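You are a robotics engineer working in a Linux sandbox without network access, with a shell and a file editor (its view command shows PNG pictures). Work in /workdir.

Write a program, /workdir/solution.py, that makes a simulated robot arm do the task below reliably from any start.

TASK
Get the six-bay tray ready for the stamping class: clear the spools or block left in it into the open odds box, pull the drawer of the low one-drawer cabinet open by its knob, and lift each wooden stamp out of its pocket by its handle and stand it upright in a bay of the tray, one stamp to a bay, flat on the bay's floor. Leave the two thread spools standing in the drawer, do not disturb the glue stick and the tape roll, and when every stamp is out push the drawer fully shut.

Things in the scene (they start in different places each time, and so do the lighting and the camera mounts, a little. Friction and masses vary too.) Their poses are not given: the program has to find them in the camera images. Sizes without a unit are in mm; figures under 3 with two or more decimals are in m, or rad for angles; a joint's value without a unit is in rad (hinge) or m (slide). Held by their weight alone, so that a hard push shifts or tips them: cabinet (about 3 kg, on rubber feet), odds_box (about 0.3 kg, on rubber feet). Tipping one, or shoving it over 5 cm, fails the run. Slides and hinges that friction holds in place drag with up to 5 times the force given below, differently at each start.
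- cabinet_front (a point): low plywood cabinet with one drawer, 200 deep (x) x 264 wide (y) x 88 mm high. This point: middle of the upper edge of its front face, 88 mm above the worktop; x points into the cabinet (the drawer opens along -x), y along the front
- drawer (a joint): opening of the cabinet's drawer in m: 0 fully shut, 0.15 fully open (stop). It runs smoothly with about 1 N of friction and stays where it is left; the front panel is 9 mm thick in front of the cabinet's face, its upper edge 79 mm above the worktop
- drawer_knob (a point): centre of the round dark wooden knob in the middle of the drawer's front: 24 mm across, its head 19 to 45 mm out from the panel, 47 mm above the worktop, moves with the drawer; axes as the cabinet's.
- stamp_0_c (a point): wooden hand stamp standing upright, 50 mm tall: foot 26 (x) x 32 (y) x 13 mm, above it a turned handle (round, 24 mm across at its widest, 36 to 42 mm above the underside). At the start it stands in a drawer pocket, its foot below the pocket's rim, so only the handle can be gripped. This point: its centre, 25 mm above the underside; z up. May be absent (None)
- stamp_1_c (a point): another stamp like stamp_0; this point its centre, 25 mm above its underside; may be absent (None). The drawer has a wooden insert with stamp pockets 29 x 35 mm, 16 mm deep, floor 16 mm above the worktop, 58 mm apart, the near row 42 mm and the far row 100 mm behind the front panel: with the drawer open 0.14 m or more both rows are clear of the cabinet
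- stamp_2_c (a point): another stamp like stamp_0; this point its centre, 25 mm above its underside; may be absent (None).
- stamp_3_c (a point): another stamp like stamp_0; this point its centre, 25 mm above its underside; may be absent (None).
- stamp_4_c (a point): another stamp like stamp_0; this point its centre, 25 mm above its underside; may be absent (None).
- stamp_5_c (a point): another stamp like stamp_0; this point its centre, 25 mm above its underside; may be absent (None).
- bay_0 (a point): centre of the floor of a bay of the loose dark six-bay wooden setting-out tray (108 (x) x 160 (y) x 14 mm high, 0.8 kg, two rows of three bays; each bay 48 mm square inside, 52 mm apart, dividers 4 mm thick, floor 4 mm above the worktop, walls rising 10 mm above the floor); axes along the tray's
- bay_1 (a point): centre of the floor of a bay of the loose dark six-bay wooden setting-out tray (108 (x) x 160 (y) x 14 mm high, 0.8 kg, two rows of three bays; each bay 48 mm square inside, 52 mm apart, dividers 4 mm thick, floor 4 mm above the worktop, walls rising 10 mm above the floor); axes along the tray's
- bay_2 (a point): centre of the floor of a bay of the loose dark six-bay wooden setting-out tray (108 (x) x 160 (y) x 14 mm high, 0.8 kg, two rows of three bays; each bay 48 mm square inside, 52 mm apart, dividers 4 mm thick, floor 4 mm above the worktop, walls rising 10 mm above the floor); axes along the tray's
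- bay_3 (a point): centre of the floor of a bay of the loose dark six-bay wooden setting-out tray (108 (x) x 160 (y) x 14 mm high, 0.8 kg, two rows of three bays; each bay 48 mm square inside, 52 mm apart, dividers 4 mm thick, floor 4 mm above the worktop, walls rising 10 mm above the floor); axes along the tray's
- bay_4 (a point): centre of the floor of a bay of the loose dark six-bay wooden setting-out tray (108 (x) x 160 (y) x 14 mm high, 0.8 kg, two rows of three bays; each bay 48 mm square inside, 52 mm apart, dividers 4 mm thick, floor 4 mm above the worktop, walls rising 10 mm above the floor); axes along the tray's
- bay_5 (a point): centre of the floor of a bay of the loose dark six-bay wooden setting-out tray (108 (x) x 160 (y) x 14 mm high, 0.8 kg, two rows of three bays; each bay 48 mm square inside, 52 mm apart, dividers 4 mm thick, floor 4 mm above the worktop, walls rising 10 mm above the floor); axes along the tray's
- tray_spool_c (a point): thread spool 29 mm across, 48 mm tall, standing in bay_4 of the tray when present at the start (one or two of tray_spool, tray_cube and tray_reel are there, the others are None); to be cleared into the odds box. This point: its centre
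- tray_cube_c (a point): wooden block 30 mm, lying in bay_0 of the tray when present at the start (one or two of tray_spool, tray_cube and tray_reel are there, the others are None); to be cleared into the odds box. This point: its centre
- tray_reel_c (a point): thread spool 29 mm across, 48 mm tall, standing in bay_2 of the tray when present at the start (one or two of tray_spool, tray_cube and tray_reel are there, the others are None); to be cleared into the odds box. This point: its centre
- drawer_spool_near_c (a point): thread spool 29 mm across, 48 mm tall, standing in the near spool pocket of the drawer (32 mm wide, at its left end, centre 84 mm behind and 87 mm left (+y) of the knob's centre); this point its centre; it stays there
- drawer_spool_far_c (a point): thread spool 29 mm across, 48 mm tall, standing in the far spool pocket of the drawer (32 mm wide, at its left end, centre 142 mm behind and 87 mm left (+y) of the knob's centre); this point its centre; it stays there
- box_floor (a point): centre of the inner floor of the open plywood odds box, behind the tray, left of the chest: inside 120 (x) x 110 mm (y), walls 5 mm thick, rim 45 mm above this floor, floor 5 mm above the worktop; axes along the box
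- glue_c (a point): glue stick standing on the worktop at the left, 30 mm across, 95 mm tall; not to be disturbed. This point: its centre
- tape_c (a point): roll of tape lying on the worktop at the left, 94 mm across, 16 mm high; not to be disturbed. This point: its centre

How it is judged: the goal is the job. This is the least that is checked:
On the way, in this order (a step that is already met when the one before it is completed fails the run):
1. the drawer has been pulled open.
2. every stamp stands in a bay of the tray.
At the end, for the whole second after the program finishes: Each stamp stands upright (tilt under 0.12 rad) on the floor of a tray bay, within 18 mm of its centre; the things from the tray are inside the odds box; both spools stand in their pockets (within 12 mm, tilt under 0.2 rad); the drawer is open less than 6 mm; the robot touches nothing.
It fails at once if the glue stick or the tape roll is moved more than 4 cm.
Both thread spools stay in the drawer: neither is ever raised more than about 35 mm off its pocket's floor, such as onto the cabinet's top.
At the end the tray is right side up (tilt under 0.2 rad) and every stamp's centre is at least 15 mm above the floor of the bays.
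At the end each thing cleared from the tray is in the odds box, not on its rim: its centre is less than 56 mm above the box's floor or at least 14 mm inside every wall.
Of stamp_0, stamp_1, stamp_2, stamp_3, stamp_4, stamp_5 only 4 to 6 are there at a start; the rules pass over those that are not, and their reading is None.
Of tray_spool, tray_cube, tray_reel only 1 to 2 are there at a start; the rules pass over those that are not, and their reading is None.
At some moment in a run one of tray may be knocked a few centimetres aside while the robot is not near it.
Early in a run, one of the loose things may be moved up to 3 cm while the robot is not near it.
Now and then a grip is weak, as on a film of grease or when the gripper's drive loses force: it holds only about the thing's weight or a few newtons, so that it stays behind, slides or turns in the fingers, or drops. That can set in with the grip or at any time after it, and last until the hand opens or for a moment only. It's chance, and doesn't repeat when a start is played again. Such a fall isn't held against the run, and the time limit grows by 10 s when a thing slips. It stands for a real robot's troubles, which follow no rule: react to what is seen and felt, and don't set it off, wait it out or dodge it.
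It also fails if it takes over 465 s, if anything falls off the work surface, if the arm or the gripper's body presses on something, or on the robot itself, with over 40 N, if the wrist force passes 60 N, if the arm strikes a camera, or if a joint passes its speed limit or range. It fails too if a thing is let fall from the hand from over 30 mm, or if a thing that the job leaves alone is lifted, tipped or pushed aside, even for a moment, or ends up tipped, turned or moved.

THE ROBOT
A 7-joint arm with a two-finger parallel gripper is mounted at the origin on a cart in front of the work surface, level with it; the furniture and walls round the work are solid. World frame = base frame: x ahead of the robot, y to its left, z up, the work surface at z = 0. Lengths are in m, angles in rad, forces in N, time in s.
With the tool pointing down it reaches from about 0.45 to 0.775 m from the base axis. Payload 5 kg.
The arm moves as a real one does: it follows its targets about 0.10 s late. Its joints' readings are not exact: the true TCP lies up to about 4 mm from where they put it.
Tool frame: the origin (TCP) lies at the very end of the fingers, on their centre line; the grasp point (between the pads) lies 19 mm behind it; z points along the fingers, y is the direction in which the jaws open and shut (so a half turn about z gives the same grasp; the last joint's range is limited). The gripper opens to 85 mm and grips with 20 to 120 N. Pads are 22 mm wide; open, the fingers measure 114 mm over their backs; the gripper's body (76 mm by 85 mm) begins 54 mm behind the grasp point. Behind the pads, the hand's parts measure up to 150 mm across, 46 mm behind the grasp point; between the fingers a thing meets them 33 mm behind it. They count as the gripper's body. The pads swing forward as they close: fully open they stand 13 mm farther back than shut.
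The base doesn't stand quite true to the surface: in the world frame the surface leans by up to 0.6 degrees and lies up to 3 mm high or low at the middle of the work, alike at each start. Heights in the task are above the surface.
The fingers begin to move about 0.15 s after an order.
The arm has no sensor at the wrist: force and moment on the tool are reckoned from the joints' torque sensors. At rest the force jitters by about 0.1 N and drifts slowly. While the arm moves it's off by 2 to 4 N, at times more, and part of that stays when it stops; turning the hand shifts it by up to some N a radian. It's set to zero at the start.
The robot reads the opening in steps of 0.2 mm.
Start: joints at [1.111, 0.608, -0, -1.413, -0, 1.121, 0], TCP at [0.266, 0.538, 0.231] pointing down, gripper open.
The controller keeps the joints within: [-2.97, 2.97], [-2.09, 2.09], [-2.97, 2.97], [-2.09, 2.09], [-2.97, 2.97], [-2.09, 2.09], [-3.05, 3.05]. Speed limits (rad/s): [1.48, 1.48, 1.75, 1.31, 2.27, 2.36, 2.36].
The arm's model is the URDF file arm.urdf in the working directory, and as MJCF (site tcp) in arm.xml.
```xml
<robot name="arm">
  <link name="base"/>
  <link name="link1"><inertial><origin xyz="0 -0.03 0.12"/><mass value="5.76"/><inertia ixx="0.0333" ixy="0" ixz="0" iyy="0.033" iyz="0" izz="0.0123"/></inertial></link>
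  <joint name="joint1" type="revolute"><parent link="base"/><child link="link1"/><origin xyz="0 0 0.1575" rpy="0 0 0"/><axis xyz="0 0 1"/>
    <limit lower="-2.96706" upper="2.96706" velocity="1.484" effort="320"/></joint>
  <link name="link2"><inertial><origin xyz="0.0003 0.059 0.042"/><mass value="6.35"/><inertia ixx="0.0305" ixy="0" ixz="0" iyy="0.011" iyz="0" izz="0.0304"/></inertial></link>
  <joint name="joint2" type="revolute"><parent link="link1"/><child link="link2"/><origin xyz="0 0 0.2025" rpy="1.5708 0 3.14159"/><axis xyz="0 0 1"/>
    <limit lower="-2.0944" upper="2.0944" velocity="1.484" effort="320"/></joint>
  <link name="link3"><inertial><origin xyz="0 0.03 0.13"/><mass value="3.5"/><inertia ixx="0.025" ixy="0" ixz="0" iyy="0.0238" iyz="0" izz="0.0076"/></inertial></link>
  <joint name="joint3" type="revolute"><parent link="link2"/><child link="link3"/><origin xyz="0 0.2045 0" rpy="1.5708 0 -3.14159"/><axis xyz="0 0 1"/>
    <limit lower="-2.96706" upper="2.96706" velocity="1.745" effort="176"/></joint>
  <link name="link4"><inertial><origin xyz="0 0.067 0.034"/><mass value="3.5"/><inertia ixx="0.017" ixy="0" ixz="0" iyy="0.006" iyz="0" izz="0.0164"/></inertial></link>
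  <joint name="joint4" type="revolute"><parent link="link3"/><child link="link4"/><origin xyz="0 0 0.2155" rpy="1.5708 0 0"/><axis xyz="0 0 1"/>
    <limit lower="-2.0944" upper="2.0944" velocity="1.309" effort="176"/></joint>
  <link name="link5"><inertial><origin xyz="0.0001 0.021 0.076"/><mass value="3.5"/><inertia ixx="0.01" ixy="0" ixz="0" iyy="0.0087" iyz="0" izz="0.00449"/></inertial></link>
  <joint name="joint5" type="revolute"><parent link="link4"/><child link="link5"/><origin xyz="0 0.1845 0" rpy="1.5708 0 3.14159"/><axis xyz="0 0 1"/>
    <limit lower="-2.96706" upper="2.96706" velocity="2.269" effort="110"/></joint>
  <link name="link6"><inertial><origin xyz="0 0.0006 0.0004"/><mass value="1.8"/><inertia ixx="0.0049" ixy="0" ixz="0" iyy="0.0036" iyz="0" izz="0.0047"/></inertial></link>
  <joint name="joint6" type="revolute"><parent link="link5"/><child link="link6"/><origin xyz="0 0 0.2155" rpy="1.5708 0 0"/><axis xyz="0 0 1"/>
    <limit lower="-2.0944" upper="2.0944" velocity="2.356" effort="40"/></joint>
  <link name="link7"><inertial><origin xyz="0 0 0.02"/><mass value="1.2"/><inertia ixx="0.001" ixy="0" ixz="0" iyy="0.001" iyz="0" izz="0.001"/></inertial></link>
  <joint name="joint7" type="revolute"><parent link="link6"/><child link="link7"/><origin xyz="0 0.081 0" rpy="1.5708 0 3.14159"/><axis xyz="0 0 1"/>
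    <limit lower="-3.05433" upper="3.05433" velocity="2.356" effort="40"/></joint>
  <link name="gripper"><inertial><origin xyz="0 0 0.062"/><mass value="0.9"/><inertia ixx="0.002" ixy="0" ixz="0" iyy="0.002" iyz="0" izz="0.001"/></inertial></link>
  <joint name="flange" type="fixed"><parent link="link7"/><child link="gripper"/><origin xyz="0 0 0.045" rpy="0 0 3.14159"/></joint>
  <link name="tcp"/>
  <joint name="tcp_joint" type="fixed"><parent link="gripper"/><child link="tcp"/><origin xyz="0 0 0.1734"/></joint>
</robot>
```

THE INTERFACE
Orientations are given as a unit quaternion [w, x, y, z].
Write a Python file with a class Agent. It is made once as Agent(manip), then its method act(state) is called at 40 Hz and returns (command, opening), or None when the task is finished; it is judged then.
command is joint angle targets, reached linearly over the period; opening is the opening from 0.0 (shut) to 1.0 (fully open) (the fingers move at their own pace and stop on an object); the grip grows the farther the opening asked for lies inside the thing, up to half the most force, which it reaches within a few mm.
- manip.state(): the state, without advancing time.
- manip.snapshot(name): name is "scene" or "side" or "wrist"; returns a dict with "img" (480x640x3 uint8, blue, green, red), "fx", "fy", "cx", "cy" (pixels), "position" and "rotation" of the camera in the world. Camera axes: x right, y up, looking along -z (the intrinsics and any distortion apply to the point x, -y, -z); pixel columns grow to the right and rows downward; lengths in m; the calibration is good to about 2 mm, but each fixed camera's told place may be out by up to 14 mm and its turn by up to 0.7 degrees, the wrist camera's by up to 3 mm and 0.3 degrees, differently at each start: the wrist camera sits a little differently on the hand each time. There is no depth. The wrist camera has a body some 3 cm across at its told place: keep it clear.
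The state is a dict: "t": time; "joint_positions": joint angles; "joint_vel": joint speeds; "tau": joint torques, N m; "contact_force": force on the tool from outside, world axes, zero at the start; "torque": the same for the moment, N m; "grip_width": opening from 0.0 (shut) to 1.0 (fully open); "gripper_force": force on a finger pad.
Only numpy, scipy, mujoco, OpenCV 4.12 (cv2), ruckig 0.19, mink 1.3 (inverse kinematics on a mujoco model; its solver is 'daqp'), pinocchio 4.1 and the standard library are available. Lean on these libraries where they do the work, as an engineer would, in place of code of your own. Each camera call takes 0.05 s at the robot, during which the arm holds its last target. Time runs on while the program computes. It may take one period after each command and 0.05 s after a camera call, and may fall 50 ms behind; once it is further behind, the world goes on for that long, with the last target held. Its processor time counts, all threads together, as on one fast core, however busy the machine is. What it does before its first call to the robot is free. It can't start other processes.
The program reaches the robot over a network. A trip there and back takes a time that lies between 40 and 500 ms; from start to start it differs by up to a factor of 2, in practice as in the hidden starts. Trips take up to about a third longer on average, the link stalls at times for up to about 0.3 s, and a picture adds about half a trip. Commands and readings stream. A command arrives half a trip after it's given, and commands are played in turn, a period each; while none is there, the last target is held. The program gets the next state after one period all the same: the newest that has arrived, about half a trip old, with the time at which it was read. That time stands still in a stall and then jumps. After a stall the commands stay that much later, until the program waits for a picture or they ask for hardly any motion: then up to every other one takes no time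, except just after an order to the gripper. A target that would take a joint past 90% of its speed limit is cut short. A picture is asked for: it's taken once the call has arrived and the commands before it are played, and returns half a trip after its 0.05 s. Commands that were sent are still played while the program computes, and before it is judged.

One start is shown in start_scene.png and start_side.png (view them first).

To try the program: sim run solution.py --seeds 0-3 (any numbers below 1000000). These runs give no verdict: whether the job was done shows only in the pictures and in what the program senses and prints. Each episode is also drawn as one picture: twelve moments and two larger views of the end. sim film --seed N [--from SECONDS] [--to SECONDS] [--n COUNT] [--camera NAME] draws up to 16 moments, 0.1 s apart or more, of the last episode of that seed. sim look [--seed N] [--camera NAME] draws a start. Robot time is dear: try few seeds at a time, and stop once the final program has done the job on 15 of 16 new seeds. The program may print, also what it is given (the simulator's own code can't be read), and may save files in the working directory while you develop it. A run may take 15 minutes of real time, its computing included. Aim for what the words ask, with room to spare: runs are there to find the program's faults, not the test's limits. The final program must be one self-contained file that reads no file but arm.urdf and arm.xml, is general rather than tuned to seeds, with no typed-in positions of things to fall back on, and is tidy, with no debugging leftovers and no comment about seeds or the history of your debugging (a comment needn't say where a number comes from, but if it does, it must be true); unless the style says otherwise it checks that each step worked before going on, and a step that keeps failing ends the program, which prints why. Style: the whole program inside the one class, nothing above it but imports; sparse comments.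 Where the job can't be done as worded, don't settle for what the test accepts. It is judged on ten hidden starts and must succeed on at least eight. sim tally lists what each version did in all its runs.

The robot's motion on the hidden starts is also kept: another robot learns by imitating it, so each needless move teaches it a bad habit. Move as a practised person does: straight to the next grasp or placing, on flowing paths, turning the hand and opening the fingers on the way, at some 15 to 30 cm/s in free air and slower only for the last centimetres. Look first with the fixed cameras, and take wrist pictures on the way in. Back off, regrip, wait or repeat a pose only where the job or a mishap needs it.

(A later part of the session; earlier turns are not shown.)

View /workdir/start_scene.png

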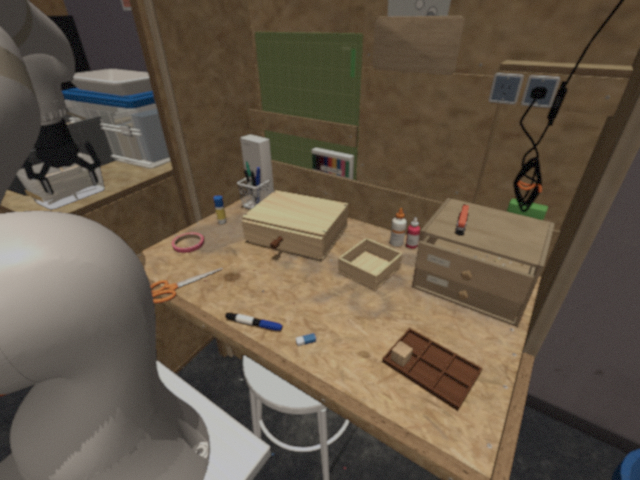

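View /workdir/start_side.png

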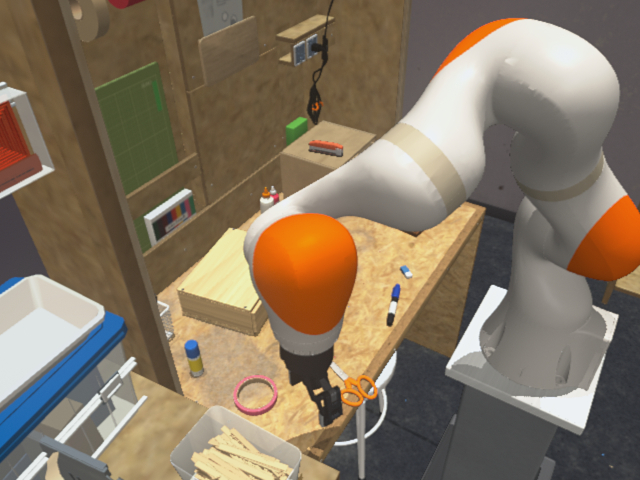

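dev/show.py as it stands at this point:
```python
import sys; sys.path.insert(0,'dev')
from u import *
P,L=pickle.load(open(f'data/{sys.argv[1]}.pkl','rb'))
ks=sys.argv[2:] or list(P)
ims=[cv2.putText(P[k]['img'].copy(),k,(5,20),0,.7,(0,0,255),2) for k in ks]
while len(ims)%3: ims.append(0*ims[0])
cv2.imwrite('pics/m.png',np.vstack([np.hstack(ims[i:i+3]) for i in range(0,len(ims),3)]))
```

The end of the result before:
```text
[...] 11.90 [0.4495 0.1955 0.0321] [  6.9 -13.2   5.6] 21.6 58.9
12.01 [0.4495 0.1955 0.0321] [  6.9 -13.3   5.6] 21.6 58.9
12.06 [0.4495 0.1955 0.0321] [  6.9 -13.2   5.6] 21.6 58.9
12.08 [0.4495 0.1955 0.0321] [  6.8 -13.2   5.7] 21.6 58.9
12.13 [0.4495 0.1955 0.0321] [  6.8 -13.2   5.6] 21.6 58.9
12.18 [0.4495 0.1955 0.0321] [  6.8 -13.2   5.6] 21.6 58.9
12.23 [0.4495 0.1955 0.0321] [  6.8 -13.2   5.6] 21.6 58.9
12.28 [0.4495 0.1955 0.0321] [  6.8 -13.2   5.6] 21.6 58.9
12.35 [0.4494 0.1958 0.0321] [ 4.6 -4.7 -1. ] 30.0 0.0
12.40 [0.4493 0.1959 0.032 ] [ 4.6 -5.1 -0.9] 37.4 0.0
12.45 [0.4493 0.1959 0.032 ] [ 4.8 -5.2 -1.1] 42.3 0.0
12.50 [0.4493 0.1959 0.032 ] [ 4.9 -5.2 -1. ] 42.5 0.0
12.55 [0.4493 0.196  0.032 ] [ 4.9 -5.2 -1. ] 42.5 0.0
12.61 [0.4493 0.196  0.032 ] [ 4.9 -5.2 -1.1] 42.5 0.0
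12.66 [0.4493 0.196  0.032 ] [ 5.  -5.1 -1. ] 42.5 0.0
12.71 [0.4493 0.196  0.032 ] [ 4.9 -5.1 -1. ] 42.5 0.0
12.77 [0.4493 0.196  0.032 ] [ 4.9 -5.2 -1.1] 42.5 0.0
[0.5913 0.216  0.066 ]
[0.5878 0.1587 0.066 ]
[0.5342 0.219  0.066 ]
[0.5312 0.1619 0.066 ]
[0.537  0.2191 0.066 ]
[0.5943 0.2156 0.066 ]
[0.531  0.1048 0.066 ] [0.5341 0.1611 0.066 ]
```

```bash
cd /workdir; (cat dev/base.py; cat <<'E'
    name='e3'
    def run(s):
        k=np.array([.595,.1872,0]); a=-.06; ex=np.array([np.cos(a),np.sin(a),0]); ey=np.array([-np.sin(a),np.cos(a),0]); z=np.array([0,0,1.])
        yield from s.go([.52,.18,.2],s.down(a),.25)
        s.op=.6
        yield from s.go(k+.1*z)
        yield from s.go(k+.032*z)
        s.op=.2; yield from s.wait(.6)
        yield from s.go(k+.032*z-.146*ex,v=.1)
        s.op=.5; yield from s.wait(.6)
        k=k-.146*ex
        yield from s.go(k+.11*z)
        b=.166; T=np.array([.46,-.263,0]); tx=np.array([np.cos(b),np.sin(b),0]); ty=np.array([-np.sin(b),np.cos(b),0])
        for n,(dx,dy) in enumerate([(.084,-.029),(.142,-.087),(.084,-.087)]):
            c=k+dx*ex+dy*ey
            yield from s.go(c+.11*z,s.down(a),.25); yield from s.pic('d%d'%n)
            yield from s.go(c+.040*z,v=.07)
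            if n==0: yield from s.pic('g')
            s.op=.2; yield from s.wait(.6)
            yield from s.go(c+.13*z,v=.07)
            if n==0: yield from s.pic('lift')
            if n==0:
                c=T+.026*tx-.052*ty
                yield from s.go(T+.13*z,s.down(b),.25); yield from s.pic('t0')
                yield from s.go(c+.05*z); yield from s.go(c+.033*z); yield from s.pic('t1')
                for i in range(7): 
                    yield from s.go(s.p-.001*z); yield from s.wait(.3); print(s.p[2],s.st['contact_force'])
                s.op=.5; yield from s.wait(.6); yield from s.go(c+.11*z); yield from s.pic('t2')
            if n==1:
                yield from s.go([.47,-.05,.13],s.down(.5,-.9)); yield from s.go([.47,-.05,.055]); s.op=.6; yield from s.wait(1)
                yield from s.go([.47,-.05,.13],s.down(0)); yield from s.pic('ly'); yield from s.go([.47,-.05,.06],s.down(0)); yield from s.pic('ly2'); s.op=.5; yield from s.go([.47,-.05,.13])
            if n==2:
                c=T-.026*tx-.02*ty
                yield from s.go(c+.13*z,s.down(0,-.9)); yield from s.go(c+.065*z); s.op=.6; yield from s.wait(1)
                yield from s.go(c+.13*z,s.down(0)); yield from s.pic('ly3')
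        yield from s.pic('si','side')
E
) > dev/e3.py; sim run dev/e3.py --seeds 0; python dev/show.py e3
```

View /workdir/pics/m.png

```text
seed 0: stopped at 22.11 s: the force at the wrist passed 60 N (22.11 s)
  peaks (forces smoothed over 0.04 s; joint_speed as a share of its limit): {'wrist_N': 60.48, 'joint_speed': 0.63}
  printed:
    0.032 [ 4.08746739 -3.82816622  0.2046332 ]
    0.031 [ 4.20038988 -3.95650779  0.06515525]
    0.03 [ 4.86382805 -4.87283666 -0.06784593]
    0.028999999999999998 [ 5.02118503 -4.21338158  0.55763327]
    0.027999999999999997 [ 3.56898169 -2.12367911 14.26541478]
    0.026999999999999996 [-1.14462372  1.30119009 37.64944993]
seed 0 drawn, picture: /workdir/pics/film_7_0.png
1 run
Traceback (most recent call last):
  File "/workdir/dev/show.py", line 3, in <module>
    P,L=pickle.load(open(f'data/{sys.argv[1]}.pkl','rb'))
                    ~~~~^^^^^^^^^^^^^^^^^^^^^^^^^^^^^^^^
FileNotFoundError: [Errno 2] No such file or directory: 'data/e3.pkl'
```

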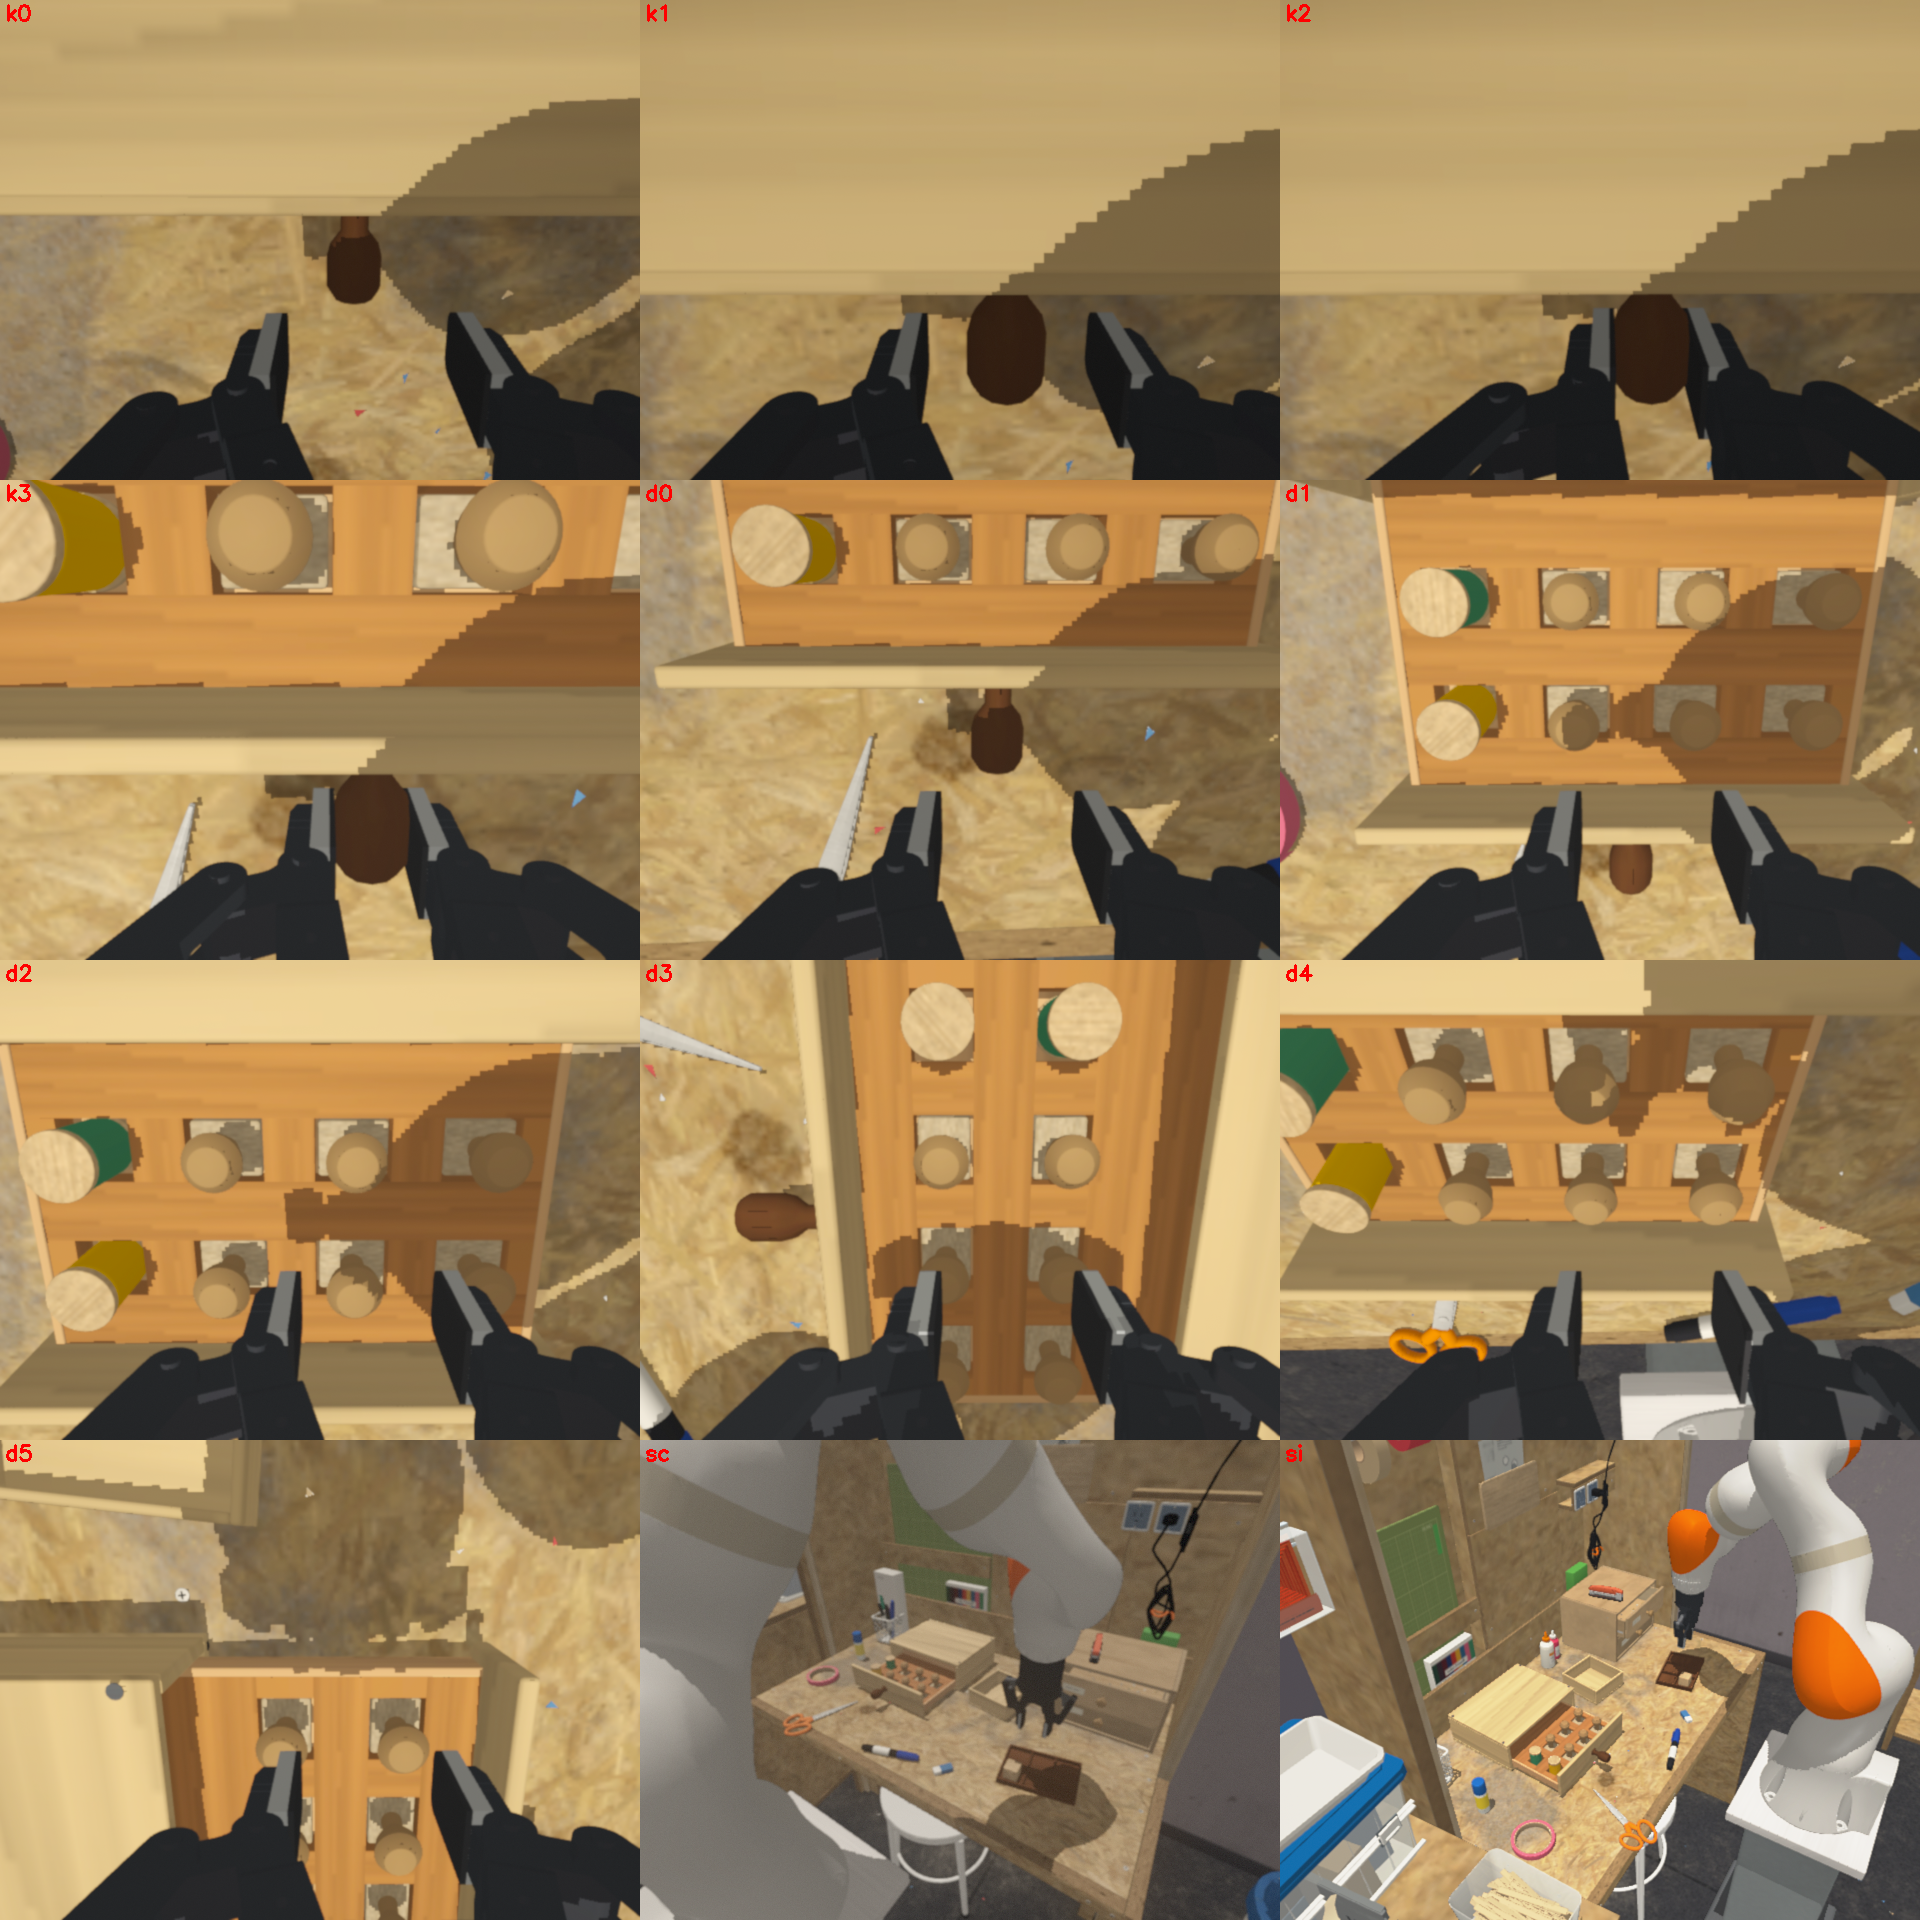

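```bash
cd /workdir; python - <<'E'
s=open('dev/e3.py').read()
s=s.replace("""            s.op=.2; yield from s.wait(.6)
            yield from s.go(c+.13*z,v=.07)""","""            if n==0:
                for w in (25,24.5,24,23.5,23,22.5,22,21.5,21,20,19,21,22,22.5):
                    s.op=w/85; yield from s.wait(.8); print(w,s.st['grip_width']*85,s.st['gripper_force'],s.st['contact_force'])
            else: s.op=22/85; yield from s.wait(.6)
            yield from s.go(c+.13*z,v=.07)""")
s=s.replace("""range(7): 
                    yield from s.go(s.p-.001*z); yield from s.wait(.3); print(s.p[2],s.st['contact_force'])""","""range(14): 
                    yield from s.go(s.p-.0007*z); yield from s.wait(.4); print(s.p[2],s.st['contact_force'],s.st['grip_width']*85,s.st['gripper_force'])
                    if s.st['contact_force'][2]>33: break""")
open('dev/e3.py','w').write(s)
E
sim run dev/e3.py --seeds 0; python dev/show.py e3
```

```text
seed 0: ran (62.82 s, 0.06 s of it while the program computed)
  peaks (forces smoothed over 0.04 s; joint_speed as a share of its limit): {'wrist_N': 34.69, 'joint_speed': 0.89}
  printed:
    25 25.05409836065574 0.0 [ 4.75488009 -4.96868673  0.95576106]
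    24.5 24.406147540983604 0.054513659885060406 [ 4.78991375 -4.97020298  1.13534265]
    24 23.974180327868847 1.1719646575511433 [ 4.50973828 -5.0366589   1.4328945 ]
    23.5 23.542213114754098 4.0861440433582175 [ 4.4088183  -4.98838494  1.83225456]
    23 23.110245901639342 8.330738324148115 [ 4.42034241 -5.05760461  2.50249161]
    22.5 22.894262295081965 13.681352101557422 [ 4.13950914 -5.00413776  3.24490934]
    22 22.462295081967213 19.918843630584888 [ 4.05107562 -5.1992875   3.89514187]
    21.5 22.030327868852456 26.829073248663917 [ 3.84730988 -5.23658585  4.5813393 ]
    21 21.81434426229508 34.269657083787024 [ 3.61544796 -5.32112049  5.29634354]
    20 21.16639344262295 50.371053357375786 [ 3.41108523 -5.40724308  7.04410563]
    19 20.734426229508195 58.346571320071234 [ 3.1282468  -5.41700137  7.5740071 ]
    21 21.16639344262295 47.09948849063949 [ 3.56909899 -5.30111527  6.27770999]
    22 22.030327868852456 26.018065677490085 [ 4.2774312  -5.04029589  3.79048987]
    22.5 22.462295081967213 17.24820189352613 [ 4.54936633 -5.05584506  2.84289567]
    0.0323 [ 3.88388019 -3.71962818  0.36948393] 22.462295081967213 17.110953804804012
    0.0316 [ 4.14186771 -3.64229422  0.55937272] 22.462295081967213 17.111034510307945
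    0.030900000000000004 [ 4.09067047 -3.27813422  0.31415469] 22.462295081967213 17.111106823431328
    0.030200000000000005 [ 4.2771663  -3.1975102   0.96663784] 22.462295081967213 17.111267212894745
    0.029500000000000005 [ 4.05646436 -3.29290061  1.0498959 ] 22.462295081967213 17.111478181905113
    0.028800000000000006 [ 4.08899064 -3.64061326  0.8221688 ] 22.462295081967213 17.111007269122638
    0.028100000000000007 [ 3.40440531 -2.1916283   7.46051254] 22.678278688524586 17.417112129041925
    0.027400000000000008 [ 0.53671253 -0.17293828 22.97727436] 22.678278688524586 18.159147212281823
    0.02670000000000001 [-1.46987248  1.17995082 34.77760147] 22.678278688524586 18.766916418098845
seed 0 drawn, picture: /workdir/pics/film_8_0.png
1 run
```

View /workdir/pics/m.png

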